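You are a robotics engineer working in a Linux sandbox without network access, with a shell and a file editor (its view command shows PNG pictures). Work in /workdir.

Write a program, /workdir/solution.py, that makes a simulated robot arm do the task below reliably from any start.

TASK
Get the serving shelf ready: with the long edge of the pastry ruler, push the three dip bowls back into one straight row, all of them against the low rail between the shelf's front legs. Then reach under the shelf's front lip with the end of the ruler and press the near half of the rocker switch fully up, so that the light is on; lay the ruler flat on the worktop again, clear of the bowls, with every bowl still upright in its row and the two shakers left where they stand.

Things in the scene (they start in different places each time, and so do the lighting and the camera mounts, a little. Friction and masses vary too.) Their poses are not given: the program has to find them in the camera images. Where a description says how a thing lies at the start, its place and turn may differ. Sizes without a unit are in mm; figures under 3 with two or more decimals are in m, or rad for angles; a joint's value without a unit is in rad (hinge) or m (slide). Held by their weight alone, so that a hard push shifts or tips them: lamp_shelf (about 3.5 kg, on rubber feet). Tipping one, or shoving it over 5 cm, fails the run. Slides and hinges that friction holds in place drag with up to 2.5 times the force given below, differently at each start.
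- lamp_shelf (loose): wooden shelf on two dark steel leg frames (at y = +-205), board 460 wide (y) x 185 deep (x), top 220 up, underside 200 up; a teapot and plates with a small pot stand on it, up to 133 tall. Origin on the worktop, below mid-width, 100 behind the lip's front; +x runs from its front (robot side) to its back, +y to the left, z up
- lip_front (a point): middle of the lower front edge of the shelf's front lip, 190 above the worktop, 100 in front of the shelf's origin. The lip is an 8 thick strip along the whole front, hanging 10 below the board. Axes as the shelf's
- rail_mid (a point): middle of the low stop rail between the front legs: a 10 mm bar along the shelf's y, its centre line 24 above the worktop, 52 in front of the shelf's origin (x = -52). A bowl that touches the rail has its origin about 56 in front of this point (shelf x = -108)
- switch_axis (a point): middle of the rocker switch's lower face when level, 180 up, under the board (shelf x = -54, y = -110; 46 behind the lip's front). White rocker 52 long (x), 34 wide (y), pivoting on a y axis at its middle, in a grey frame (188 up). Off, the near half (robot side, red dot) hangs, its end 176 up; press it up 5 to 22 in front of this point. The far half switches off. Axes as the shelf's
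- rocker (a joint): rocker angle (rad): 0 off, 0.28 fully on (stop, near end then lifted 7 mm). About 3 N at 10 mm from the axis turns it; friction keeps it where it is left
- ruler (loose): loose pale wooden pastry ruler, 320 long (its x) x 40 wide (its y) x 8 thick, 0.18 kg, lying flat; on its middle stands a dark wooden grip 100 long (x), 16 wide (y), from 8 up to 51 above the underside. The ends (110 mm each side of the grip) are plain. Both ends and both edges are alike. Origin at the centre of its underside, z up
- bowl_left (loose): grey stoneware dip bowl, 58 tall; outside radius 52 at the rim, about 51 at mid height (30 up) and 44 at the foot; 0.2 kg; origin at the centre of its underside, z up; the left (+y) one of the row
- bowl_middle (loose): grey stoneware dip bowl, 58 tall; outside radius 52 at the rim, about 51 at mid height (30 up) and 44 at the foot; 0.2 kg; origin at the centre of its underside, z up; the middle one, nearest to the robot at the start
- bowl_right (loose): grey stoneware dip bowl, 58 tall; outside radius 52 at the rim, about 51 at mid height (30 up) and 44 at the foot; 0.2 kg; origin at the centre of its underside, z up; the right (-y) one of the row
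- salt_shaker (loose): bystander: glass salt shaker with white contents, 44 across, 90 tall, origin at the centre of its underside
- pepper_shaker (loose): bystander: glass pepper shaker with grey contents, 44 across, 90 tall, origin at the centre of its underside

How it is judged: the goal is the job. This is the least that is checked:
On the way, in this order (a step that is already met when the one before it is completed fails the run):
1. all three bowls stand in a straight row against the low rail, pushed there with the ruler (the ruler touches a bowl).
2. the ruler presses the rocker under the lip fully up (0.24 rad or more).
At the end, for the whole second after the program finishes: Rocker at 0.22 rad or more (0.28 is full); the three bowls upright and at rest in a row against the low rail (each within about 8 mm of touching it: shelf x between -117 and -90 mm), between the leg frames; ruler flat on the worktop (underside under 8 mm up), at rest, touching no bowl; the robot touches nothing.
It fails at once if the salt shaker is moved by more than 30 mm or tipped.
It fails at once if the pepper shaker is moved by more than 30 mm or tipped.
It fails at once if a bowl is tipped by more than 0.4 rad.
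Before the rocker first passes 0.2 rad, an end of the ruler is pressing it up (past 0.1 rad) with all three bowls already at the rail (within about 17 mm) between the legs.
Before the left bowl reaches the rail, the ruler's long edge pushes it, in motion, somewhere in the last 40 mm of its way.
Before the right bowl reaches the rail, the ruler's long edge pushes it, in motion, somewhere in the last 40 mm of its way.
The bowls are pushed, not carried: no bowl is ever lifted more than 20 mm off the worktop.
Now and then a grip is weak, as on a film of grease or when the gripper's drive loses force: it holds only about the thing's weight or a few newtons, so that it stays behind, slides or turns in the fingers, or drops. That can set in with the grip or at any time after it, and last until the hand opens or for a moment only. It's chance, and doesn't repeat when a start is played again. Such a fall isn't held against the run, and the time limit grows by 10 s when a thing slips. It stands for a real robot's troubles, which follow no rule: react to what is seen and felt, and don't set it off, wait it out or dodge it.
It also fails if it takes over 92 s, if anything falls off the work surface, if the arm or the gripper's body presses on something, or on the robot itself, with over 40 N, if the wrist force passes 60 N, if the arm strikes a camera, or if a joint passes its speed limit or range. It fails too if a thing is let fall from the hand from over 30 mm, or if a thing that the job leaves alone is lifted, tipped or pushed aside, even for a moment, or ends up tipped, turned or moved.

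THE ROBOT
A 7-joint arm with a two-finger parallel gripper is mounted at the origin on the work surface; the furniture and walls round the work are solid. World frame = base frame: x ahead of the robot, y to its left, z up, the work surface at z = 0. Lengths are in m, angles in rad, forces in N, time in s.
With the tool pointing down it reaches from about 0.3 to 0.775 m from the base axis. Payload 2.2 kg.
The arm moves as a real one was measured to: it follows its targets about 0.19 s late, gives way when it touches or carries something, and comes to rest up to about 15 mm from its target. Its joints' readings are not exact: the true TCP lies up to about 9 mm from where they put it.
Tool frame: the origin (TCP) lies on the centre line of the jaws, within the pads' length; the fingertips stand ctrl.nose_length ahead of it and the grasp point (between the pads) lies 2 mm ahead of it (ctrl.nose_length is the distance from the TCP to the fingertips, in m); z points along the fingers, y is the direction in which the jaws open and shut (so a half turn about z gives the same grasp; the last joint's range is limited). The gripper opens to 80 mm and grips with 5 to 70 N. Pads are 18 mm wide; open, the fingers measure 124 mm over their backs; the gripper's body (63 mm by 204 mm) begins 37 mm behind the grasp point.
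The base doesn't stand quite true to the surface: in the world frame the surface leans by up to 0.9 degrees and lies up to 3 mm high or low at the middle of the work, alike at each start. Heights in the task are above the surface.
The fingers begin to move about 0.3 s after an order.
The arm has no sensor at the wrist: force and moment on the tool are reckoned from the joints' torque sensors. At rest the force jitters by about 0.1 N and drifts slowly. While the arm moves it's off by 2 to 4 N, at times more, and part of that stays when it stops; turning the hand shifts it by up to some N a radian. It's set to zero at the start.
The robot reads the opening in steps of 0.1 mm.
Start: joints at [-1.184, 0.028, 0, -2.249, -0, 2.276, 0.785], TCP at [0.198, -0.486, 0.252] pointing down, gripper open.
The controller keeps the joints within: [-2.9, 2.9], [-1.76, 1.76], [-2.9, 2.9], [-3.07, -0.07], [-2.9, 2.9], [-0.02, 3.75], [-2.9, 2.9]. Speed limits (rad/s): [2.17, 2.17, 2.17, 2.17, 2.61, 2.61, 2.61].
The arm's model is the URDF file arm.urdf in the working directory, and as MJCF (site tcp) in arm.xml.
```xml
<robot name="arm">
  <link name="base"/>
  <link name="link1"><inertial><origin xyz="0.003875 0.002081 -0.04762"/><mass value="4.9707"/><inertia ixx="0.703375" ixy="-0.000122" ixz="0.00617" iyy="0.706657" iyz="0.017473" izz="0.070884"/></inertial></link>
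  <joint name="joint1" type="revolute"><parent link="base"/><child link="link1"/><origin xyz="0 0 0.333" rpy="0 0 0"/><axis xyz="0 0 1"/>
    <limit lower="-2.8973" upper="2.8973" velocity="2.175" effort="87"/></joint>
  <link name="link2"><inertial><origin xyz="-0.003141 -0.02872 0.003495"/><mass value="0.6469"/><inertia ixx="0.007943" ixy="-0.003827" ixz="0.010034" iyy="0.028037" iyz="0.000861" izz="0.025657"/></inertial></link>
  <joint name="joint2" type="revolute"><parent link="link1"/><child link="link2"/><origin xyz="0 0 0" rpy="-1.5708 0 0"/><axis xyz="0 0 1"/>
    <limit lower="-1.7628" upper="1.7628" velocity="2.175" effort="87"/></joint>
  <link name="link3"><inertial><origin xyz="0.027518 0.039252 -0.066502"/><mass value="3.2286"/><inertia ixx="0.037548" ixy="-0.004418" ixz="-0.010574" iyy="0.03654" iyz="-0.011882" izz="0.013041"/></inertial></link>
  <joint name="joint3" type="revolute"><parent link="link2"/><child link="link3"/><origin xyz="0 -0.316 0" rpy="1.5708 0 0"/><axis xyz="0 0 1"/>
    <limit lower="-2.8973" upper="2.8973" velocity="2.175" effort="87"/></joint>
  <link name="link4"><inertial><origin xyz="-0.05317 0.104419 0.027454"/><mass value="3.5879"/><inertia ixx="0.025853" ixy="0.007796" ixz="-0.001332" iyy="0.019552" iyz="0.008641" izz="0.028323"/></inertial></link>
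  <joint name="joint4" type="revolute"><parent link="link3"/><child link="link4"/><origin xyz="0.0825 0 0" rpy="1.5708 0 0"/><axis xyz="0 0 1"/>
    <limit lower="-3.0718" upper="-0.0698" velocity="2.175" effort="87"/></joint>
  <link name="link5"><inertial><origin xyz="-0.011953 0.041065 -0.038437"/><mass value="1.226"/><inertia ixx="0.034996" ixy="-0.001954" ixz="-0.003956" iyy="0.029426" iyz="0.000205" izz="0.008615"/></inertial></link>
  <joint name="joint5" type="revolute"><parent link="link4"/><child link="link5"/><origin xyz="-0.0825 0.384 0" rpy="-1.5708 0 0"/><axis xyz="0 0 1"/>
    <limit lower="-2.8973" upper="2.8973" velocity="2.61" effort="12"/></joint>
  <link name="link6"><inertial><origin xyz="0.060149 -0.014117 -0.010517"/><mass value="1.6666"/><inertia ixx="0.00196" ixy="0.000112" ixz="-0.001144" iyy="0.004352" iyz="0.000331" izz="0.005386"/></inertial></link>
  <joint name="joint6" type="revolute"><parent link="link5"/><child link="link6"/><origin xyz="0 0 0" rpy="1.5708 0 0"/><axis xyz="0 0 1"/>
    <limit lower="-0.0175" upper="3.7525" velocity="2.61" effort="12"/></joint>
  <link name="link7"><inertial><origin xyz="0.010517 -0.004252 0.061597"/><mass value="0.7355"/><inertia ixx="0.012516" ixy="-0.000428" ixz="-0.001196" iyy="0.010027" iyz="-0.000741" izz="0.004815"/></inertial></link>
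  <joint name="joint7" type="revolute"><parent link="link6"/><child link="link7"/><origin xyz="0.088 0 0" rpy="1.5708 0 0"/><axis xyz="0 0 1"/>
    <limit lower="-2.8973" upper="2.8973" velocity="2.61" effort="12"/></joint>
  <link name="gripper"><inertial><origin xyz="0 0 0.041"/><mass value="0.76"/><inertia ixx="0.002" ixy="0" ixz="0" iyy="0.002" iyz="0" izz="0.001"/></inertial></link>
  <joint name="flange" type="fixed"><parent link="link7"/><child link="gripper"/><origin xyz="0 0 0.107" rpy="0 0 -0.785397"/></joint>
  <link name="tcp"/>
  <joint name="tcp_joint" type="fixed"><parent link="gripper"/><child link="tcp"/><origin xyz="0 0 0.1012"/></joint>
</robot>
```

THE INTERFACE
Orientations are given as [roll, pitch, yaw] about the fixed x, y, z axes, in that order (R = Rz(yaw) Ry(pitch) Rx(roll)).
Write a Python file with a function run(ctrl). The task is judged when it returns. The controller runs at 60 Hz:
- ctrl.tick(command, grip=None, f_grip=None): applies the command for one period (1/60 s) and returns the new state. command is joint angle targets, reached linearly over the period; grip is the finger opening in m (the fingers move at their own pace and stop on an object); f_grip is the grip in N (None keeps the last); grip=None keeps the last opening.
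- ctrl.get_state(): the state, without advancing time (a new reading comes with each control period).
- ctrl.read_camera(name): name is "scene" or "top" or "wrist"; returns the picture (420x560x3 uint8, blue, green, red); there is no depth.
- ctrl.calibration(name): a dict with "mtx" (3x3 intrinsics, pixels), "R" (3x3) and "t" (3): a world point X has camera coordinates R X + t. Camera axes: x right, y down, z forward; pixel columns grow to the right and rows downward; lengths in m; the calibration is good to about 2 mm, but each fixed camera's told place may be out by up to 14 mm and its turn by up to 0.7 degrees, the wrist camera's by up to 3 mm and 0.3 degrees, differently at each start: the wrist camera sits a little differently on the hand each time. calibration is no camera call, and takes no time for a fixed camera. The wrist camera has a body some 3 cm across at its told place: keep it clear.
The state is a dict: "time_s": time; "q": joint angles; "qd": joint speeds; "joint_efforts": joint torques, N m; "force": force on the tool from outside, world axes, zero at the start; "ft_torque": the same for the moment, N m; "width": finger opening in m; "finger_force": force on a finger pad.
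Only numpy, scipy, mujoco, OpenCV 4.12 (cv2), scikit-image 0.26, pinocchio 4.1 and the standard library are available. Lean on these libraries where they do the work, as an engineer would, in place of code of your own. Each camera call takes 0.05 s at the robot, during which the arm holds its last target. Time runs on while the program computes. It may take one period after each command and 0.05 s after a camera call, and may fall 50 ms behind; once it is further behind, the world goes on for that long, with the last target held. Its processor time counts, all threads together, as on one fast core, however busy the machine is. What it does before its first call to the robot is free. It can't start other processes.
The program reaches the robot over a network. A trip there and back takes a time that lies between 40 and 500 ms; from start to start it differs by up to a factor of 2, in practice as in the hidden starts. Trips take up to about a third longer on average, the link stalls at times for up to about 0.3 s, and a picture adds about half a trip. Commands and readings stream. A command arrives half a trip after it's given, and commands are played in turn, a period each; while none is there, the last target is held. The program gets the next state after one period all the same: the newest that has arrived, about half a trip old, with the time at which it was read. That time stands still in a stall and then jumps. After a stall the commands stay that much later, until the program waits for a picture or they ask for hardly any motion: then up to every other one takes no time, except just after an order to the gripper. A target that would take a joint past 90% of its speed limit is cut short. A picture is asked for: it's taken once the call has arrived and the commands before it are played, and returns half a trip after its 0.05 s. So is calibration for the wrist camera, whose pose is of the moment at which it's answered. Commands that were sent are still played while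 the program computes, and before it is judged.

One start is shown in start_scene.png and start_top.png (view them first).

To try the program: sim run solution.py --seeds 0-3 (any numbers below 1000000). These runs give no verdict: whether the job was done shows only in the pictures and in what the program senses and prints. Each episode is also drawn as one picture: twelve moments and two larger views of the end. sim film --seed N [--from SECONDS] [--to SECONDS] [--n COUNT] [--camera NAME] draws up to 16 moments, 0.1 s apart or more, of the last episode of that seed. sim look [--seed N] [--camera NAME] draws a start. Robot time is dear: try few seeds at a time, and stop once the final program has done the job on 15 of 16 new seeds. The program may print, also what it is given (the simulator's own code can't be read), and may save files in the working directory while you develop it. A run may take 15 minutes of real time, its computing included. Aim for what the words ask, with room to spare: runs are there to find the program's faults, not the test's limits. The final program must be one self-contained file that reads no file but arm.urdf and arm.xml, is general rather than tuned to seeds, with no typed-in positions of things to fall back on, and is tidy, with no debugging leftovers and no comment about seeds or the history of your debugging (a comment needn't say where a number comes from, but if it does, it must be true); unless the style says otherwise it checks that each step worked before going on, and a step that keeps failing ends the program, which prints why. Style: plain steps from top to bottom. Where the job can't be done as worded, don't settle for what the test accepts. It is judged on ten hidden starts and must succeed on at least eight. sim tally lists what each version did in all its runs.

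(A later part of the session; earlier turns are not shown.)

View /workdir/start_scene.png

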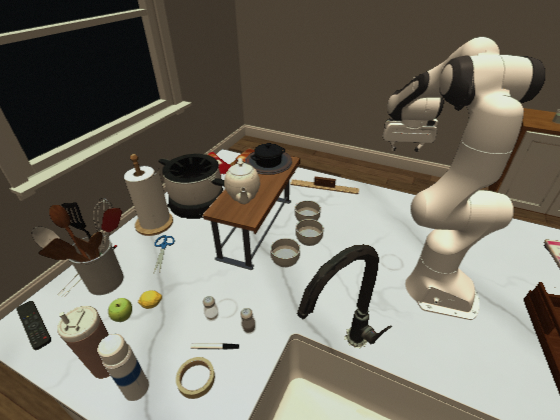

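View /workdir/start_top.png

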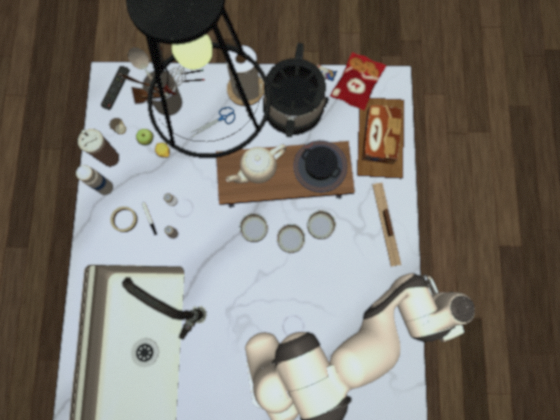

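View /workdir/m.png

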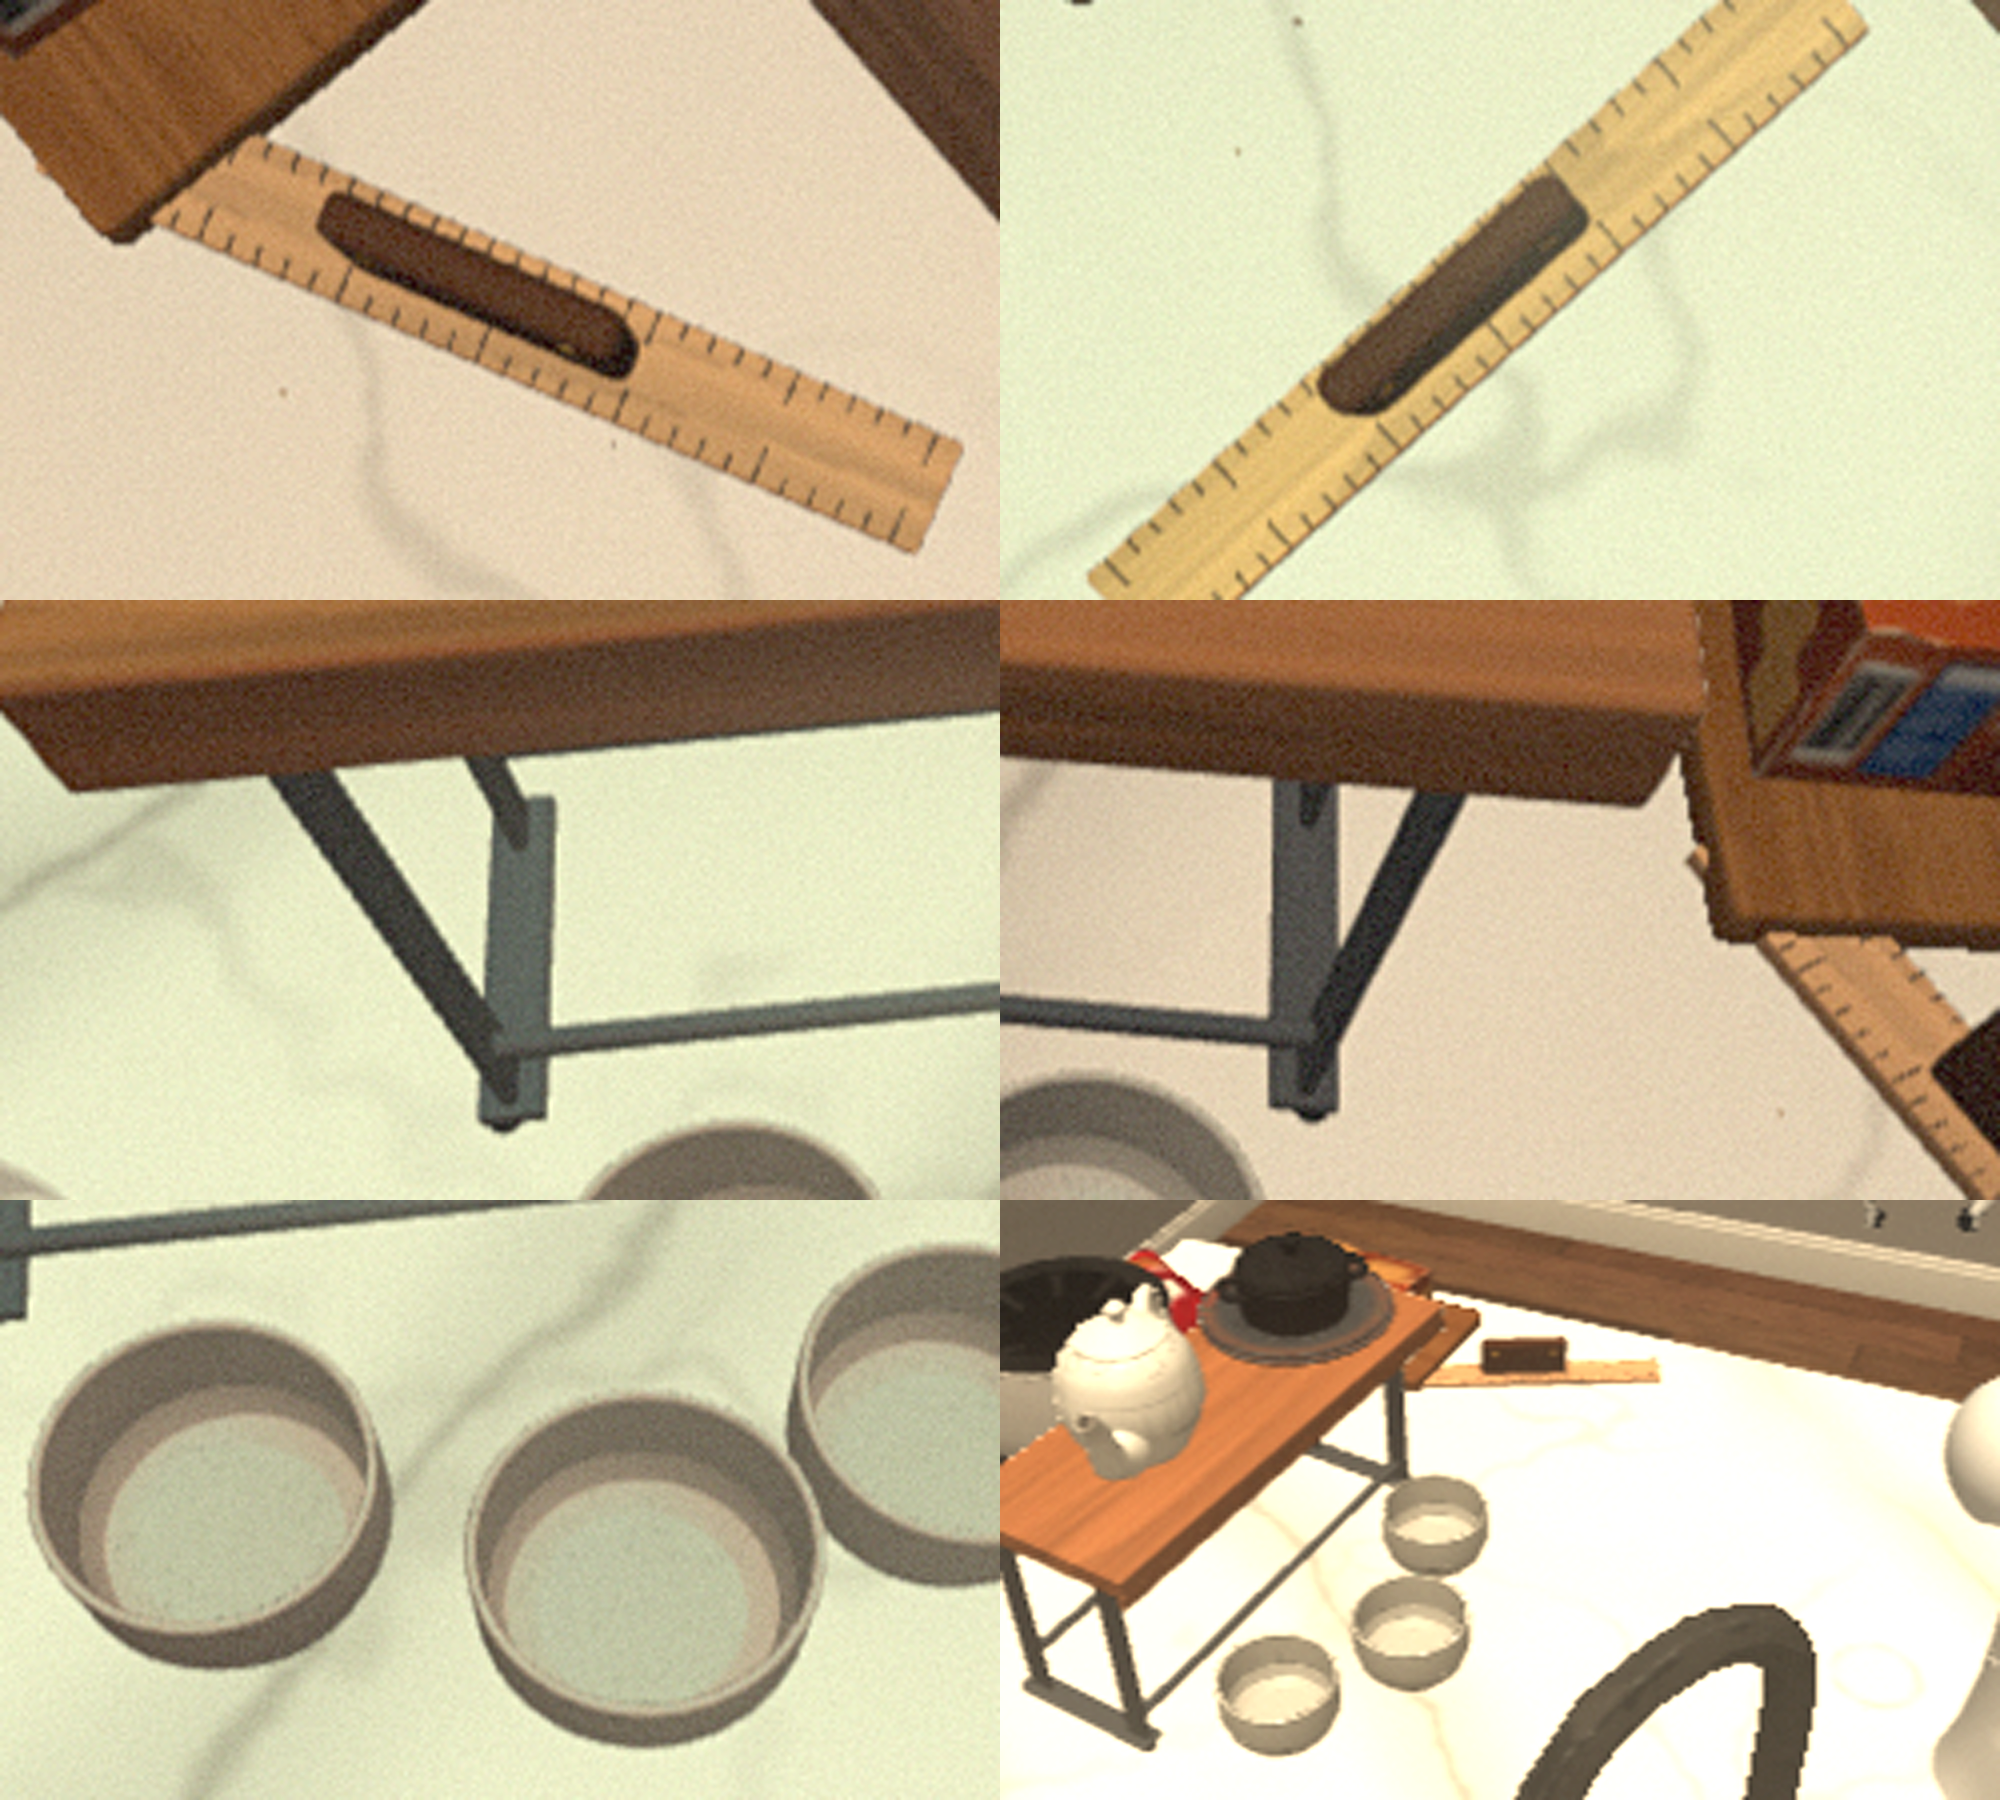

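```bash
cd /workdir; cat lib0.py > p2.py; cat >> p2.py <<'E'
def run(c):
    a=A(c); a.snap('top','top')
    rng=np.random.default_rng(0)
    a.move([.40,-.2,.30],down(-.7,0),2); a.wait(.5)
    for i in range(12):
        big=i%3==0
        if big: p=np.array([rng.uniform(.35,.42),rng.uniform(-.3,0),rng.uniform(.15,.3)]); y=rng.uniform(-1.5,0); pi=rng.uniform(0,.1)
        else: p=p+rng.uniform(-.035,.035,3)
        a.move(p,down(y,pi),1.5); a.wait(.5)
    a.save('id')
E
sim run p2.py --seeds 3; cat > ident.py <<'E'
exec(open('lib0.py').read())
import glob
from scipy.optimize import least_squares
from scipy.signal import savgol_filter as sg
im,log=pickle.load(open(glob.glob('d/id_*')[0],'rb'))
qc=np.array([l[0] for l in log]); t=np.array([l[1]['time_s'] for l in log]); q=np.array([l[1]['q'] for l in log]);qd=np.array([l[1]['qd'] for l in log])
print(np.unique(np.round(np.diff(t),3),return_counts=True))
qd=sg(qd,9,2,axis=0); qdd=sg(qd,11,2,deriv=1,axis=0)*60
Js=[];Ms=[]
for x in q:
    fk(x); mujoco.mj_forward(m,d); J=np.zeros((6,7)); mujoco.mj_jacSite(m,d,J[:3],J[3:],0); Js.append(J); M=np.zeros((7,7)); 
    for i in range(7): mujoco.mj_mulM(m,d,M[i],np.eye(7)[i])
    Ms.append(M)
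Js=np.array(Js);Ms=np.array(Ms)
mov=np.abs(qd)>.03
for sh in (3,4,5,6,7,8,9):
    e=np.roll(qc,sh,0)-q; e[:sh]=0
    def res(x):
        kq=np.array([40,30,50,25,35,25,10])*x[0]; kx=np.repeat(x[1:3],3); f=x[3:10]; dq=np.array([4,6,5,5,3,2,1])*x[10]; dx=np.repeat(x[11:13],3)
        K=np.einsum('nai,a,naj->nij',Js,kx,Js)+np.diag(kq); D=np.einsum('nai,a,naj->nij',Js,dx,Js)+np.diag(dq)
        r=np.einsum('nij,nj->ni',K,e)-np.einsum('nij,nj->ni',D,qd)-x[13]*np.einsum('nij,nj->ni',Ms,qdd)-f*np.sign(qd)-x[14:21]
        return np.r_[r[mov],100*(x[0]-1)]
    r=least_squares(res,np.r_[1,400,15,np.ones(7),1,37,2,1,np.zeros(7)],loss='soft_l1',f_scale=.2); print(sh,r.cost,np.std(r.fun),r.x)
E
python3 ident.py
```

```text
seed 3: ran (27.99 s)
  peaks (forces smoothed over 0.04 s; joint_speed as a share of its limit): {'wrist_N': 0.96, 'joint_speed': 0.41}
  printed:
    top 0.13 [0. 0. 0.] [-0.  0.  0.] [-0.0865 -0.0373 -0.0196] [-0.4516 -0.2019 -1.5498]
seed 3 drawn, picture: /workdir/pics/film_6_3.png
1 run
(array([0.017]), array([1590]))
3 18.904866621660418 1.6002492852795398 [ 0.1076 19.5318  0.4286  0.0854  0.034   0.0727  0.0415  0.1268  0.0849  0.0296  0.1717  2.8387  0.1258  0.1191 -0.0052 -0.0751  0.0171  0.0715
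  0.0175  0.0081 -0.0058]
4 18.571378240161383 1.5381483734962644 [ 0.1423 27.7405  0.8045  0.1101  0.0503  0.0984  0.059   0.1643  0.1112  0.0391  0.2142  3.6281  0.1976  0.1446 -0.0094 -0.1069  0.0216  0.1008
  0.0243  0.0135 -0.0077]
5 18.101826350300218 1.4497502187707338 [ 0.1916 38.6562  1.4034  0.1436  0.0739  0.1341  0.0834  0.2157  0.1482  0.0525  0.2706  4.4347  0.298   0.1735 -0.0155 -0.1508  0.0279  0.1405
  0.0342  0.0209 -0.0104]
6 17.474058235869112 1.3298202691852992 [ 0.2587 51.5642  2.241   0.1861  0.1062  0.1812  0.1154  0.2813  0.1965  0.0702  0.3402  5.0036  0.4176  0.2005 -0.0239 -0.2059  0.0363  0.1892
  0.0477  0.0292 -0.0142]
7 16.736980318162548 1.1869585380330807 [ 0.3385 63.4109  3.148   0.2318  0.1446  0.2354  0.1515  0.3519  0.2499  0.0895  0.4106  4.9252  0.5178  0.2142 -0.0335 -0.2622  0.0467  0.2361
  0.0634  0.0351 -0.019 ]
8 16.053649752392616 1.054105126859342 [ 0.4128 69.0379  3.7198  0.2668  0.1805  0.2835  0.183   0.4059  0.2918  0.104   0.4562  3.895   0.5391  0.2024 -0.0414 -0.299   0.0577  0.2617
  0.077   0.0336 -0.0237]
9 15.607063840504091 0.968487592959186 [ 0.4608 65.8582  3.6582  0.2794  0.2049  0.3121  0.2014  0.4255  0.3074  0.1085  0.457   2.1649  0.4638  0.1663 -0.0456 -0.3028  0.0676  0.2542
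  0.0841  0.0233 -0.0272]
```

```bash
cd /workdir; cat >> ident.py <<'E'
print()
mov=np.abs(qd)>.015
for sh in (4,5,6,7,8):
    e=np.roll(qc,sh,0)-q; e[:sh]=0
    def res(x):
        kq=np.r_[40,x[21:27]]; kx=np.repeat(x[1:3],3); f=x[3:10]; dq=np.array([4,6,5,5,3,2,1])*x[10]; dx=np.repeat(x[11:13],3)
        K=np.einsum('nai,a,naj->nij',Js,kx,Js)+np.diag(kq); D=np.einsum('nai,a,naj->nij',Js,dx,Js)+np.diag(dq)
        r=np.einsum('nij,nj->ni',K,e)-np.einsum('nij,nj->ni',D,qd)-x[13]*np.einsum('nij,nj->ni',Ms,qdd)-f*np.sign(qd)-x[14:21]
        return np.r_[(r/np.sqrt(np.einsum('nii->ni',K)))[mov]/np.mean(np.einsum('nii->ni',K))**.5*100,.02*(x[21:27]-[30,50,25,35,25,10])]
    r=least_squares(res,np.r_[1,400,15,np.ones(7),1,37,2,1,np.zeros(7),30,50,25,35,25,10],loss='soft_l1',f_scale=.2); print(sh,r.cost,np.std(r.fun),r.x)
for i in range(150,len(q),120): 
    p,R=fk(q[i]);p2,R2=fk(qc[i]); print(qc[i]-q[i],p2-p,Rot.from_matrix(R2@R.T).as_rotvec(),log[i][1]['force'])
E
python3 ident.py | tail -n 25
```

```text

4 58.47424432306196 0.2309646832065352 [-1111.2027   514.4188    13.8527     0.7881     1.4903     1.3921     0.8134     1.1375     0.8958     0.3744     2.1159    75.1856     2.7621
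     2.3355    -0.2103    -2.0088     0.2412     1.7355     0.1818     0.4529    -0.0785    57.7416    81.6368    32.4185    38.1821    29.4232
    12.4148]
5 47.2429312354445 0.199351150938227 [514.2986 484.5828  16.367    0.754    1.3508   1.3037   0.7761   1.285    0.9718   0.4181   2.0048  61.5988   3.0026   1.9546  -0.2122  -1.9023
   0.2359   1.665    0.2188   0.4286  -0.0843  55.5766  78.0861  32.09    42.2822  31.4153  13.2246]
6 37.613043058011826 0.17057627844036843 [758.7785 450.4919  18.5897   0.7154   1.2188   1.2038   0.7357   1.4251   1.051    0.4647   1.8812  48.4655   3.1248   1.6055  -0.2106  -1.7877
   0.2311   1.5807   0.2558   0.3971  -0.0918  53.2568  73.7181  31.6853  46.5597  33.6318  14.2181]
7 30.123117912867585 0.1484720497370035 [375.2407 412.2518  20.5494   0.6725   1.1051   1.1024   0.692    1.5731   1.1361   0.5106   1.7501  35.9783   3.1329   1.2885  -0.205   -1.6673
   0.2293   1.4825   0.2931   0.3572  -0.1007  51.1147  68.9571  31.208   51.7038  36.2367  15.3668]
8 26.54972886863939 0.13815609550395683 [359.1478 379.7118  22.6      0.6327   1.0223   1.0257   0.6565   1.7713   1.2389   0.549    1.6152  25.4024   3.0584   1.0207  -0.1972  -1.5715
   0.2271   1.4008   0.3315   0.3182  -0.109   49.3709  65.1027  30.7526  59.6083  39.5665  16.4959]
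[ 0.0159 -0.0108 -0.0151  0.0158 -0.0016 -0.0323  0.0082] [-0.0002  0.0008  0.0092] [ 0.0045  0.0039 -0.0058] [-1.868  -0.903  -2.8761]
[ 0.0031 -0.0023 -0.0084 -0.0002 -0.0212  0.0194  0.0186] [ 0.0027 -0.0041  0.0028] [-0.0179 -0.0159 -0.0044] [-1.7308 -1.3084 -0.6374]
[ 0.0114  0.006  -0.009   0.0231 -0.0098 -0.0265  0.0163] [ 0.0043 -0.002   0.0035] [-0.0033  0.0106 -0.0076] [ 0.5234  0.3282 -0.9775]
[ 0.0105 -0.0255 -0.0071 -0.0023 -0.0024 -0.0256  0.0127] [-0.0021  0.0017  0.0085] [-0.0027  0.0026 -0.0093] [-0.1625 -2.0874 -3.0982]
[ 0.0123 -0.0267 -0.0128 -0.0159  0.0279  0.0159 -0.0318] [0.0002 0.0011 0.0054] [ 0.0129 -0.0281  0.0072] [-2.0494 -1.5356 -2.8083]
[ 0.0149  0.0095 -0.0106  0.0106  0.0255  0.0149 -0.0146] [0.0069 0.0015 0.0013] [ 0.011  -0.0171 -0.0037] [-1.4104 -0.5489 -2.8833]
[-0.0121  0.0088  0.0073  0.0086  0.0257  0.0166 -0.0335] [ 0.0056 -0.0032  0.0008] [ 0.0056 -0.0175  0.0049] [-1.5165  1.0303 -2.1431]
[-0.0136 -0.0164  0.0129  0.0112 -0.0185 -0.0303  0.0183] [-0.0004 -0.0026  0.0085] [-0.0163  0.0058 -0.0079] [-1.5251 -1.1482 -1.4994]
[ 0.0057  0.0055  0.0015  0.0241 -0.0186 -0.0285  0.0227] [0.004  0.0004 0.0053] [-0.0116  0.011  -0.0043] [ 1.2681 -2.5488 -1.1005]
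[-0.0013  0.0086 -0.0047  0.0134 -0.0203  0.0138  0.0161] [ 0.0068 -0.005   0.0032] [-0.0145 -0.0169 -0.006 ] [-1.6086 -0.0922 -1.2674]
[-0.018  -0.0126  0.0144 -0.01    0.0133  0.0209 -0.0249] [ 0.0009 -0.0014  0.0035] [-0.0022 -0.023   0.0113] [-0.1557 -0.0631 -1.1793]
[-0.0226  0.0069  0.0215  0.0185  0.0214 -0.0088 -0.0276] [ 0.0053 -0.002   0.0034] [ 0.0071 -0.0042  0.0088] [-1.9825  0.7948 -1.3742]
[-0.0194 -0.008   0.0193 -0.0081  0.0164  0.022  -0.018 ] [ 0.0018 -0.      0.0026] [ 0.0006 -0.0225  0.0054] [-0.3231  0.199  -2.3937]
/workdir/ident.py:32: RuntimeWarning: invalid value encountered in sqrt
  return np.r_[(r/np.sqrt(np.einsum('nii->ni',K)))[mov]/np.mean(np.einsum('nii->ni',K))**.5*100,.02*(x[21:27]-[30,50,25,35,25,10])]
```

```bash
cd /workdir; cat > vis.py <<'E'
import cv2
import mujoco
import numpy as np
from scipy.ndimage import map_coordinates
from scipy.optimize import least_squares
from scipy.spatial.transform import Rotation

cv2.setNumThreads(1)

class Failed(Exception):
    pass

def pose(x=0.0, y=0.0, z=0.0, roll=0.0, pitch=0.0, yaw=0.0):
    T = np.eye(4)
    T[:3, :3] = Rotation.from_euler("xyz", [roll, pitch, yaw]).as_matrix()
    T[:3, 3] = x, y, z
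    return T
inv=np.linalg.inv
def apply(T, points):
    return np.asarray(points) @ T[:3, :3].T + T[:3, 3]
def heading(T):
    return np.arctan2(T[1, 0], T[0, 0])

class View:
    """A picture with its calibration, and two maps of it: how dark, and how wood-coloured."""

    def __init__(self, image, calibration):
        self.K = np.asarray(calibration["mtx"])
        self.from_world = np.eye(4)
        self.from_world[:3, :3], self.from_world[:3, 3] = calibration["R"], calibration["t"]
        self.image = image
        pixels = image[::4, ::4].reshape(-1, 3)
        blue = pixels[:, 0]
        low, high = np.percentile(blue, [75, 95])
        worktop = np.median(pixels[(blue >= low) & (blue <= high)], axis=0)
        colour = cv2.GaussianBlur(image.astype(np.float32), (0, 0), 0.7) / worktop.astype(np.float32)
        self.dark = 1 - colour.mean(axis=2)
        self.wood = colour[..., 2] - colour[..., 0]

    def project(self, points):
        p = apply(self.from_world, points) @ self.K.T
        return p[..., :2] / p[..., 2:]

    def plan(self, field, frame, size, step):
        """The map resampled on the xy plane of frame: size (x, y) around its origin, x along the columns."""
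        n = np.round(np.array(size) / step / 2).astype(int)
        grid = np.array([[step, 0, -n[0] * step], [0, step, -n[1] * step], [0, 0, 0], [0, 0, 1]])
        H = self.K @ (self.from_world @ frame @ grid)[:3]
        return cv2.warpPerspective(field, H, tuple(2 * n + 1), flags=cv2.INTER_LINEAR | cv2.WARP_INVERSE_MAP,
                                   borderMode=cv2.BORDER_REPLICATE)

def sample(field, pixels):
    return map_coordinates(field, [pixels[..., 1], pixels[..., 0]], order=1, cval=np.nan)

def edge(start, end, outward, count, radius=0.0):
    """Rows of (point, tangent, outward direction, radius) along a straight edge or one side of a round bar."""
    tangent = np.subtract(end, start) / np.linalg.norm(np.subtract(end, start))
    return np.c_[np.linspace(start, end, count), np.tile(np.r_[tangent, outward, radius], (count, 1))]

def bar(start, end, across, count, radius):
    return np.r_[edge(start, end, across, count, radius), edge(start, end, np.negative(across), count, radius)]

def outline(view, edges, T):
    """Where the edges of a thing at T lie in the picture, and their outward normals there."""
    points = apply(T, edges[:, :3])
    pixels = view.project(points)
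    along = view.project(points + 1e-3 * edges[:, 3:6] @ T[:3, :3].T) - pixels
    out = view.project(points + 1e-3 * edges[:, 6:9] @ T[:3, :3].T) - pixels
    normals = along[:, ::-1] * [1, -1] / np.linalg.norm(along, axis=1, keepdims=True)
    normals *= np.sign((normals * out).sum(axis=1, keepdims=True))
    widths = edges[:, 9] * view.K[0, 0] / apply(view.from_world, points)[:, 2]
    return pixels + normals * widths[:, None], normals

def contrast(view, field, edges, T, gap=2.0):
    pixels, normals = outline(view, edges, T)
    drop = sample(field, pixels - gap * normals) - sample(field, pixels + gap * normals)
    return np.nan_to_num(drop).clip(-0.3, 0.3).mean()

def fit_edges(view, field, edges, guess, spread, reaches):
    """Refine a pose so that its edges lie where the field falls; also tells which edge points were found."""
    def moved(x):
        return guess @ pose(*(x * spread))

    x = np.zeros(6)
    for reach in reaches:
        pixels, normals = outline(view, edges, moved(x))
        offsets = np.arange(-reach - 1, reach + 1.01, 0.5)
        profile = sample(field, pixels[:, None] + offsets[:, None] * normals[:, None])
        fall = np.nan_to_num(profile[:, :-4] - profile[:, 4:])
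        peak = fall.max(axis=1)
        near = np.abs(np.arange(fall.shape[1]) - fall.argmax(axis=1)[:, None]) <= 3
        weight = (fall - 0.5 * peak[:, None]).clip(0) * near + 1e-9
        found = pixels + normals * (weight @ offsets[2:-2] / weight.sum(axis=1))[:, None]
        seen = peak > 0.06

        def misfit(x):
            return ((outline(view, edges, moved(x))[0] - found) * normals).sum(axis=1)

        scale = max(0.7, reach / 4)
        x = least_squares(lambda x: np.r_[scale * np.arcsinh(misfit(x)[seen] / scale), x], x,
                          loss="soft_l1", f_scale=scale, max_nfev=8).x
    return moved(x), seen & (np.abs(misfit(x)) < 1.5)

def subpixel_peak(score):
    row, col = np.unravel_index(score[1:-1, 1:-1].argmax(), np.subtract(score.shape, 2))
    patch = score[row:row + 3, col:col + 3]
    shift = [0.5 * (a - c) / min(a - 2 * b + c, -1e-9) for a, b, c in (patch[1], patch[:, 1])]
    return np.array([col + 1, row + 1]) + np.clip(shift, -1, 1), patch[1, 1]

def search_ruler(view, frame, size, step):
    """Best place in the plane of frame for a pale strip with a dark grip; gives the pose and a score."""
    wood = view.plan(np.minimum(view.wood, 0.4) * (view.dark < 0.4), frame, size, step)
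    dark = view.plan(view.dark, frame, size, step)
    n = int(0.175 / step)
    y, x = np.mgrid[-n:n + 1, -n:n + 1] * step
    best = (-np.inf, None)
    for yaw in np.arange(0, np.pi, np.pi / 36):
        u, v = np.abs(x * np.cos(yaw) + y * np.sin(yaw)), np.abs(y * np.cos(yaw) - x * np.sin(yaw))
        ends = (u > 0.06) & (u < 0.16) & (v < 0.018)
        beside = (u < 0.16) & (v > 0.025) & (v < 0.045)
        grip = (u < 0.05) & (v < 0.010)
        score = (cv2.filter2D(wood, -1, np.float32(ends / ends.sum() - beside / beside.sum()), borderType=cv2.BORDER_CONSTANT)
                 + 0.4 * cv2.filter2D(dark, -1, np.float32(grip / grip.sum() - ends / ends.sum())))
        at, value = subpixel_peak(score)
        if value > best[0]:
            best = value, frame @ pose(*(at - np.array(score.shape[::-1]) // 2) * step, -0.008, yaw=yaw)
    return best[1], best[0]

def find_bowls(view, frame, size, step=0.002):
    """Centres (in the world) of the three best rim circles in the plane of frame, and the weakest one's score."""
    plan = view.plan(view.dark, frame, size, step)
    gx, gy = (cv2.Sobel(plan, -1, *d, scale=1 / 8) for d in ((1, 0), (0, 1)))
    norm = gx**2 + gy**2 + 0.03**2
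    n = int(0.06 / step)
    y, x = np.mgrid[-n:n + 1, -n:n + 1] * step
    r = np.hypot(x, y) + 1e-9
    ring = np.exp(-0.5 * ((r - 0.051) / 0.0015) ** 2)
    ring /= ring.sum() * r**2
    score = sum(cv2.filter2D(g / norm, -1, np.float32(ring * k), borderType=cv2.BORDER_CONSTANT)
                for g, k in ((gx * gx - gy * gy, x * x - y * y), (2 * gx * gy, 2 * x * y)))
    centres = []
    for _ in range(3):
        at, value = subpixel_peak(score)
        centres.append(np.r_[(at - np.array(score.shape[::-1]) // 2) * step, -0.058])
        cv2.circle(score, tuple(at.astype(int)), int(0.09 / step), 0, -1)
    return apply(frame, sorted(centres, key=lambda c: c[1])), value

X,Y,Z=np.eye(3)
RAIL = bar([-0.052, -0.18, 0.024], [-0.052, 0.18, 0.024], X, 30, 0.005)
LEGS = np.concatenate([bar([-0.052, y, 0.05], [-0.052, y, 0.15], Y, 10, 0.007) for y in (-0.205, 0.205)])
LIP = np.r_[edge([-0.1, -0.22, 0.19], [-0.1, 0.22, 0.19], -Z-X, 50),
            edge([-0.1, 0.23, 0.193], [-0.1, 0.23, 0.217], Y, 6), edge([-0.1, -0.23, 0.193], [-0.1, -0.23, 0.217], -Y, 6)]
PLATE = np.r_[edge([-0.155, 0.02, 0.008], [0.155, 0.02, 0.008], Y, 45), edge([-0.155, -0.02, 0.008], [0.155, -0.02, 0.008], -Y, 45),
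   edge([0.16, -0.015, 0.008], [0.16, 0.015, 0.008], X, 10), edge([-0.16, -0.015, 0.008], [-0.16, 0.015, 0.008], -X, 10)]

def search_shelf(view, bowls):
    row = pose(*bowls.mean(axis=0))
    guesses = [row @ pose(x, yaw=yaw) for x in np.arange(0.08, 0.28, 0.005) for yaw in np.arange(-0.3, 0.3, 0.025)]
    shelf = max(guesses, key=lambda T: contrast(view, view.dark, RAIL[::3], T))
    shelf, _ = fit_edges(view, view.dark, RAIL, shelf, [0.01, 0, 0, 0, 0, 0.03], (5, 2))
    guesses = [shelf @ pose(y=y) for y in np.arange(-0.08, 0.08, 0.003)]
    return max(guesses, key=lambda T: contrast(view, view.dark, LEGS, T))
E
cat > t1.py <<'E'
from vis import *
import pickle,glob,time
np.set_printoptions(precision=4,suppress=True,linewidth=150)
def show(T): return np.r_[T[:3,3],Rotation.from_matrix(T[:3,:3]).as_euler('xyz')]
def draw(im,v,E,T,ok=None):
    p,n=outline(v,E,T)
    for i,a in enumerate(p): cv2.circle(im,tuple(((a+.5)*2*16-8).astype(int)),20,(0,255,0) if ok is None or ok[i] else (0,0,255),-1,cv2.LINE_AA,4)
def big(v): return cv2.resize(v.image,None,fx=2,fy=2)
def drawb(im,v,b):
    for c in b:
        th=np.linspace(0,6.28,30); 
        for a in v.project(c+np.c_[.052*np.cos(th),.052*np.sin(th),th*0+.058]): cv2.circle(im,tuple(((a+.5)*2*16-8).astype(int)),16,(255,0,0),-1,cv2.LINE_AA,4)
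if __name__=='__main__':
  out=[]
  for f in sorted(glob.glob('d/s_*')):
    S=pickle.load(open(f,'rb'))[0]; V={k:View(*S[k][:2]) for k in S}
    t=time.time(); r,s=search_ruler(V['top'],pose(.45,-.15,.008),(.7,1.0),.005); print('top',show(r),s,time.time()-t)
    t=time.time(); r,s=search_ruler(V['A'],pose(*r[:2,3],.008),(.45,.45),.004); print('A',show(r),s,time.time()-t)
    t=time.time(); r,ok=fit_edges(V['A'],V['A'].wood,PLATE,r,[.01,.01,.005,.01,.01,.05],(10,4,2)); print('A',show(r),ok.mean(),time.time()-t)
    ia=big(V['A']); draw(ia,V['A'],PLATE,r,ok)
    print(find_bowls(V['top'],pose(.5,0,.058),(.4,.6)))
    for k in 'BC':
        v=V[k]; t=time.time(); b,s=find_bowls(v,pose(.5,0,.058),(.4,.7)); print(b.ravel(),s,time.time()-t)
        sh=search_shelf(v,b); print(show(sh),time.time()-t); E=np.r_[RAIL,LEGS,LIP]
        sh,ok=fit_edges(v,v.dark,E,sh,[.01,.01,.01,.01,.01,.03],(12,5,2)); print(k,show(sh),ok.mean(),apply(sh,[-.068,-.11,.18]),time.time()-t)
        if k=='B': ib=big(v); draw(ib,v,E,sh,ok); drawb(ib,v,b)
    out.append(np.hstack([ia[:560],ib[:560]]))
  cv2.imwrite('m.png',np.vstack(out))
E
python3 t1.py
```

View /workdir/m.png

```text
top [ 0.5224 -0.3239  0.      0.      0.      1.5708] 0.47668964 0.2029895782470703
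A [ 0.5299 -0.3506  0.      0.      0.      1.5708] 0.50706434 0.14189410209655762
A [ 0.5265 -0.353   0.0055 -0.0015  0.0019  1.5872] 1.0 0.032778024673461914
(array([[ 0.5802, -0.0976,  0.    ],
       [ 0.5293,  0.001 ,  0.    ],
       [ 0.5546,  0.1295,  0.    ]]), np.float32(0.6564485))
[ 0.6007 -0.1273  0.      0.5469 -0.0264  0.      0.572   0.1046  0.    ] 0.84117013 0.013451337814331055
[0.7525 0.0057 0.     0.     0.     0.1243] 0.19832658767700195
B [ 0.7467  0.004   0.0094 -0.0027  0.0063  0.1239] 0.7901234567901234 [ 0.6939 -0.113   0.1901] 0.24508404731750488
[ 0.602  -0.1236  0.      0.5478 -0.0229  0.      0.5721  0.1083  0.    ] 0.8460915 0.015011072158813477
[0.7532 0.0124 0.     0.     0.     0.1296] 0.1966392993927002
C [ 0.7481  0.0089  0.0072 -0.0017  0.0006  0.1288] 0.808641975308642 [ 0.6949 -0.1086  0.1874] 0.24183368682861328
top [ 0.6003 -0.3967  0.      0.      0.      0.4363] 0.30605507 0.19501662254333496
A [ 0.5909 -0.4033  0.      0.      0.      0.4363] 0.34955484 0.14464282989501953
A [ 0.5886 -0.4012  0.0048  0.0003 -0.001   0.4489] 0.8090909090909091 0.0410306453704834
(array([[ 0.5601, -0.0687,  0.    ],
       [ 0.5191,  0.0744,  0.    ],
       [ 0.5902,  0.1844,  0.    ]]), np.float32(0.7177011))
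[ 0.5602 -0.0758  0.      0.5154  0.0677  0.      0.586   0.1805  0.    ] 0.8490171 0.013206958770751953
[ 0.7208  0.0347  0.      0.      0.     -0.1005] 0.19304704666137695
B [ 0.7149  0.0378  0.0116 -0.0285  0.0011 -0.1165] 0.8148148148148148 [ 0.6354 -0.0584  0.1947] 0.2392258644104004
[ 0.5614 -0.0723  0.      0.5155  0.0712  0.      0.5855  0.1838  0.    ] 0.85610294 0.014043569564819336
[ 0.7215  0.038   0.      0.      0.     -0.0954] 0.19367218017578125
C [ 0.7157  0.0423  0.0091 -0.0162  0.0012 -0.1062] 0.7839506172839507 [ 0.6369 -0.057   0.1909] 0.23847198486328125
top [ 0.6011 -0.3639  0.      0.      0.      2.2689] 0.4148398 0.20104598999023438
A [ 0.5818 -0.3744  0.      0.      0.      2.2689] 0.5117679 0.14435219764709473
A [ 0.5773 -0.3724 -0.0067 -0.0081 -0.006   2.3038] 0.9 0.04163551330566406
(array([[ 0.5624, -0.042 ,  0.    ],
       [ 0.5257,  0.0808,  0.    ],
       [ 0.5921,  0.1951,  0.    ]]), np.float32(0.6688326))
[ 0.5539 -0.0555  0.      0.516   0.0673  0.      0.5826  0.1826  0.    ] 0.855615 0.013991117477416992
[ 0.7272  0.0451  0.      0.      0.     -0.0862] 0.19729089736938477
B [ 0.722   0.0453  0.0096 -0.0294  0.0004 -0.1025] 0.8024691358024691 [ 0.6437 -0.0519  0.1927] 0.24094247817993164
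[ 0.5548 -0.0518  0.      0.5166  0.0714  0.      0.5824  0.1864  0.    ] 0.86311245 0.014780998229980469
[ 0.728   0.0488  0.      0.      0.     -0.0817] 0.19431734085083008
C [ 0.7227  0.05    0.0076 -0.023   0.0003 -0.0983] 0.7901234567901234 [ 0.6447 -0.0487  0.1901] 0.23887372016906738
```

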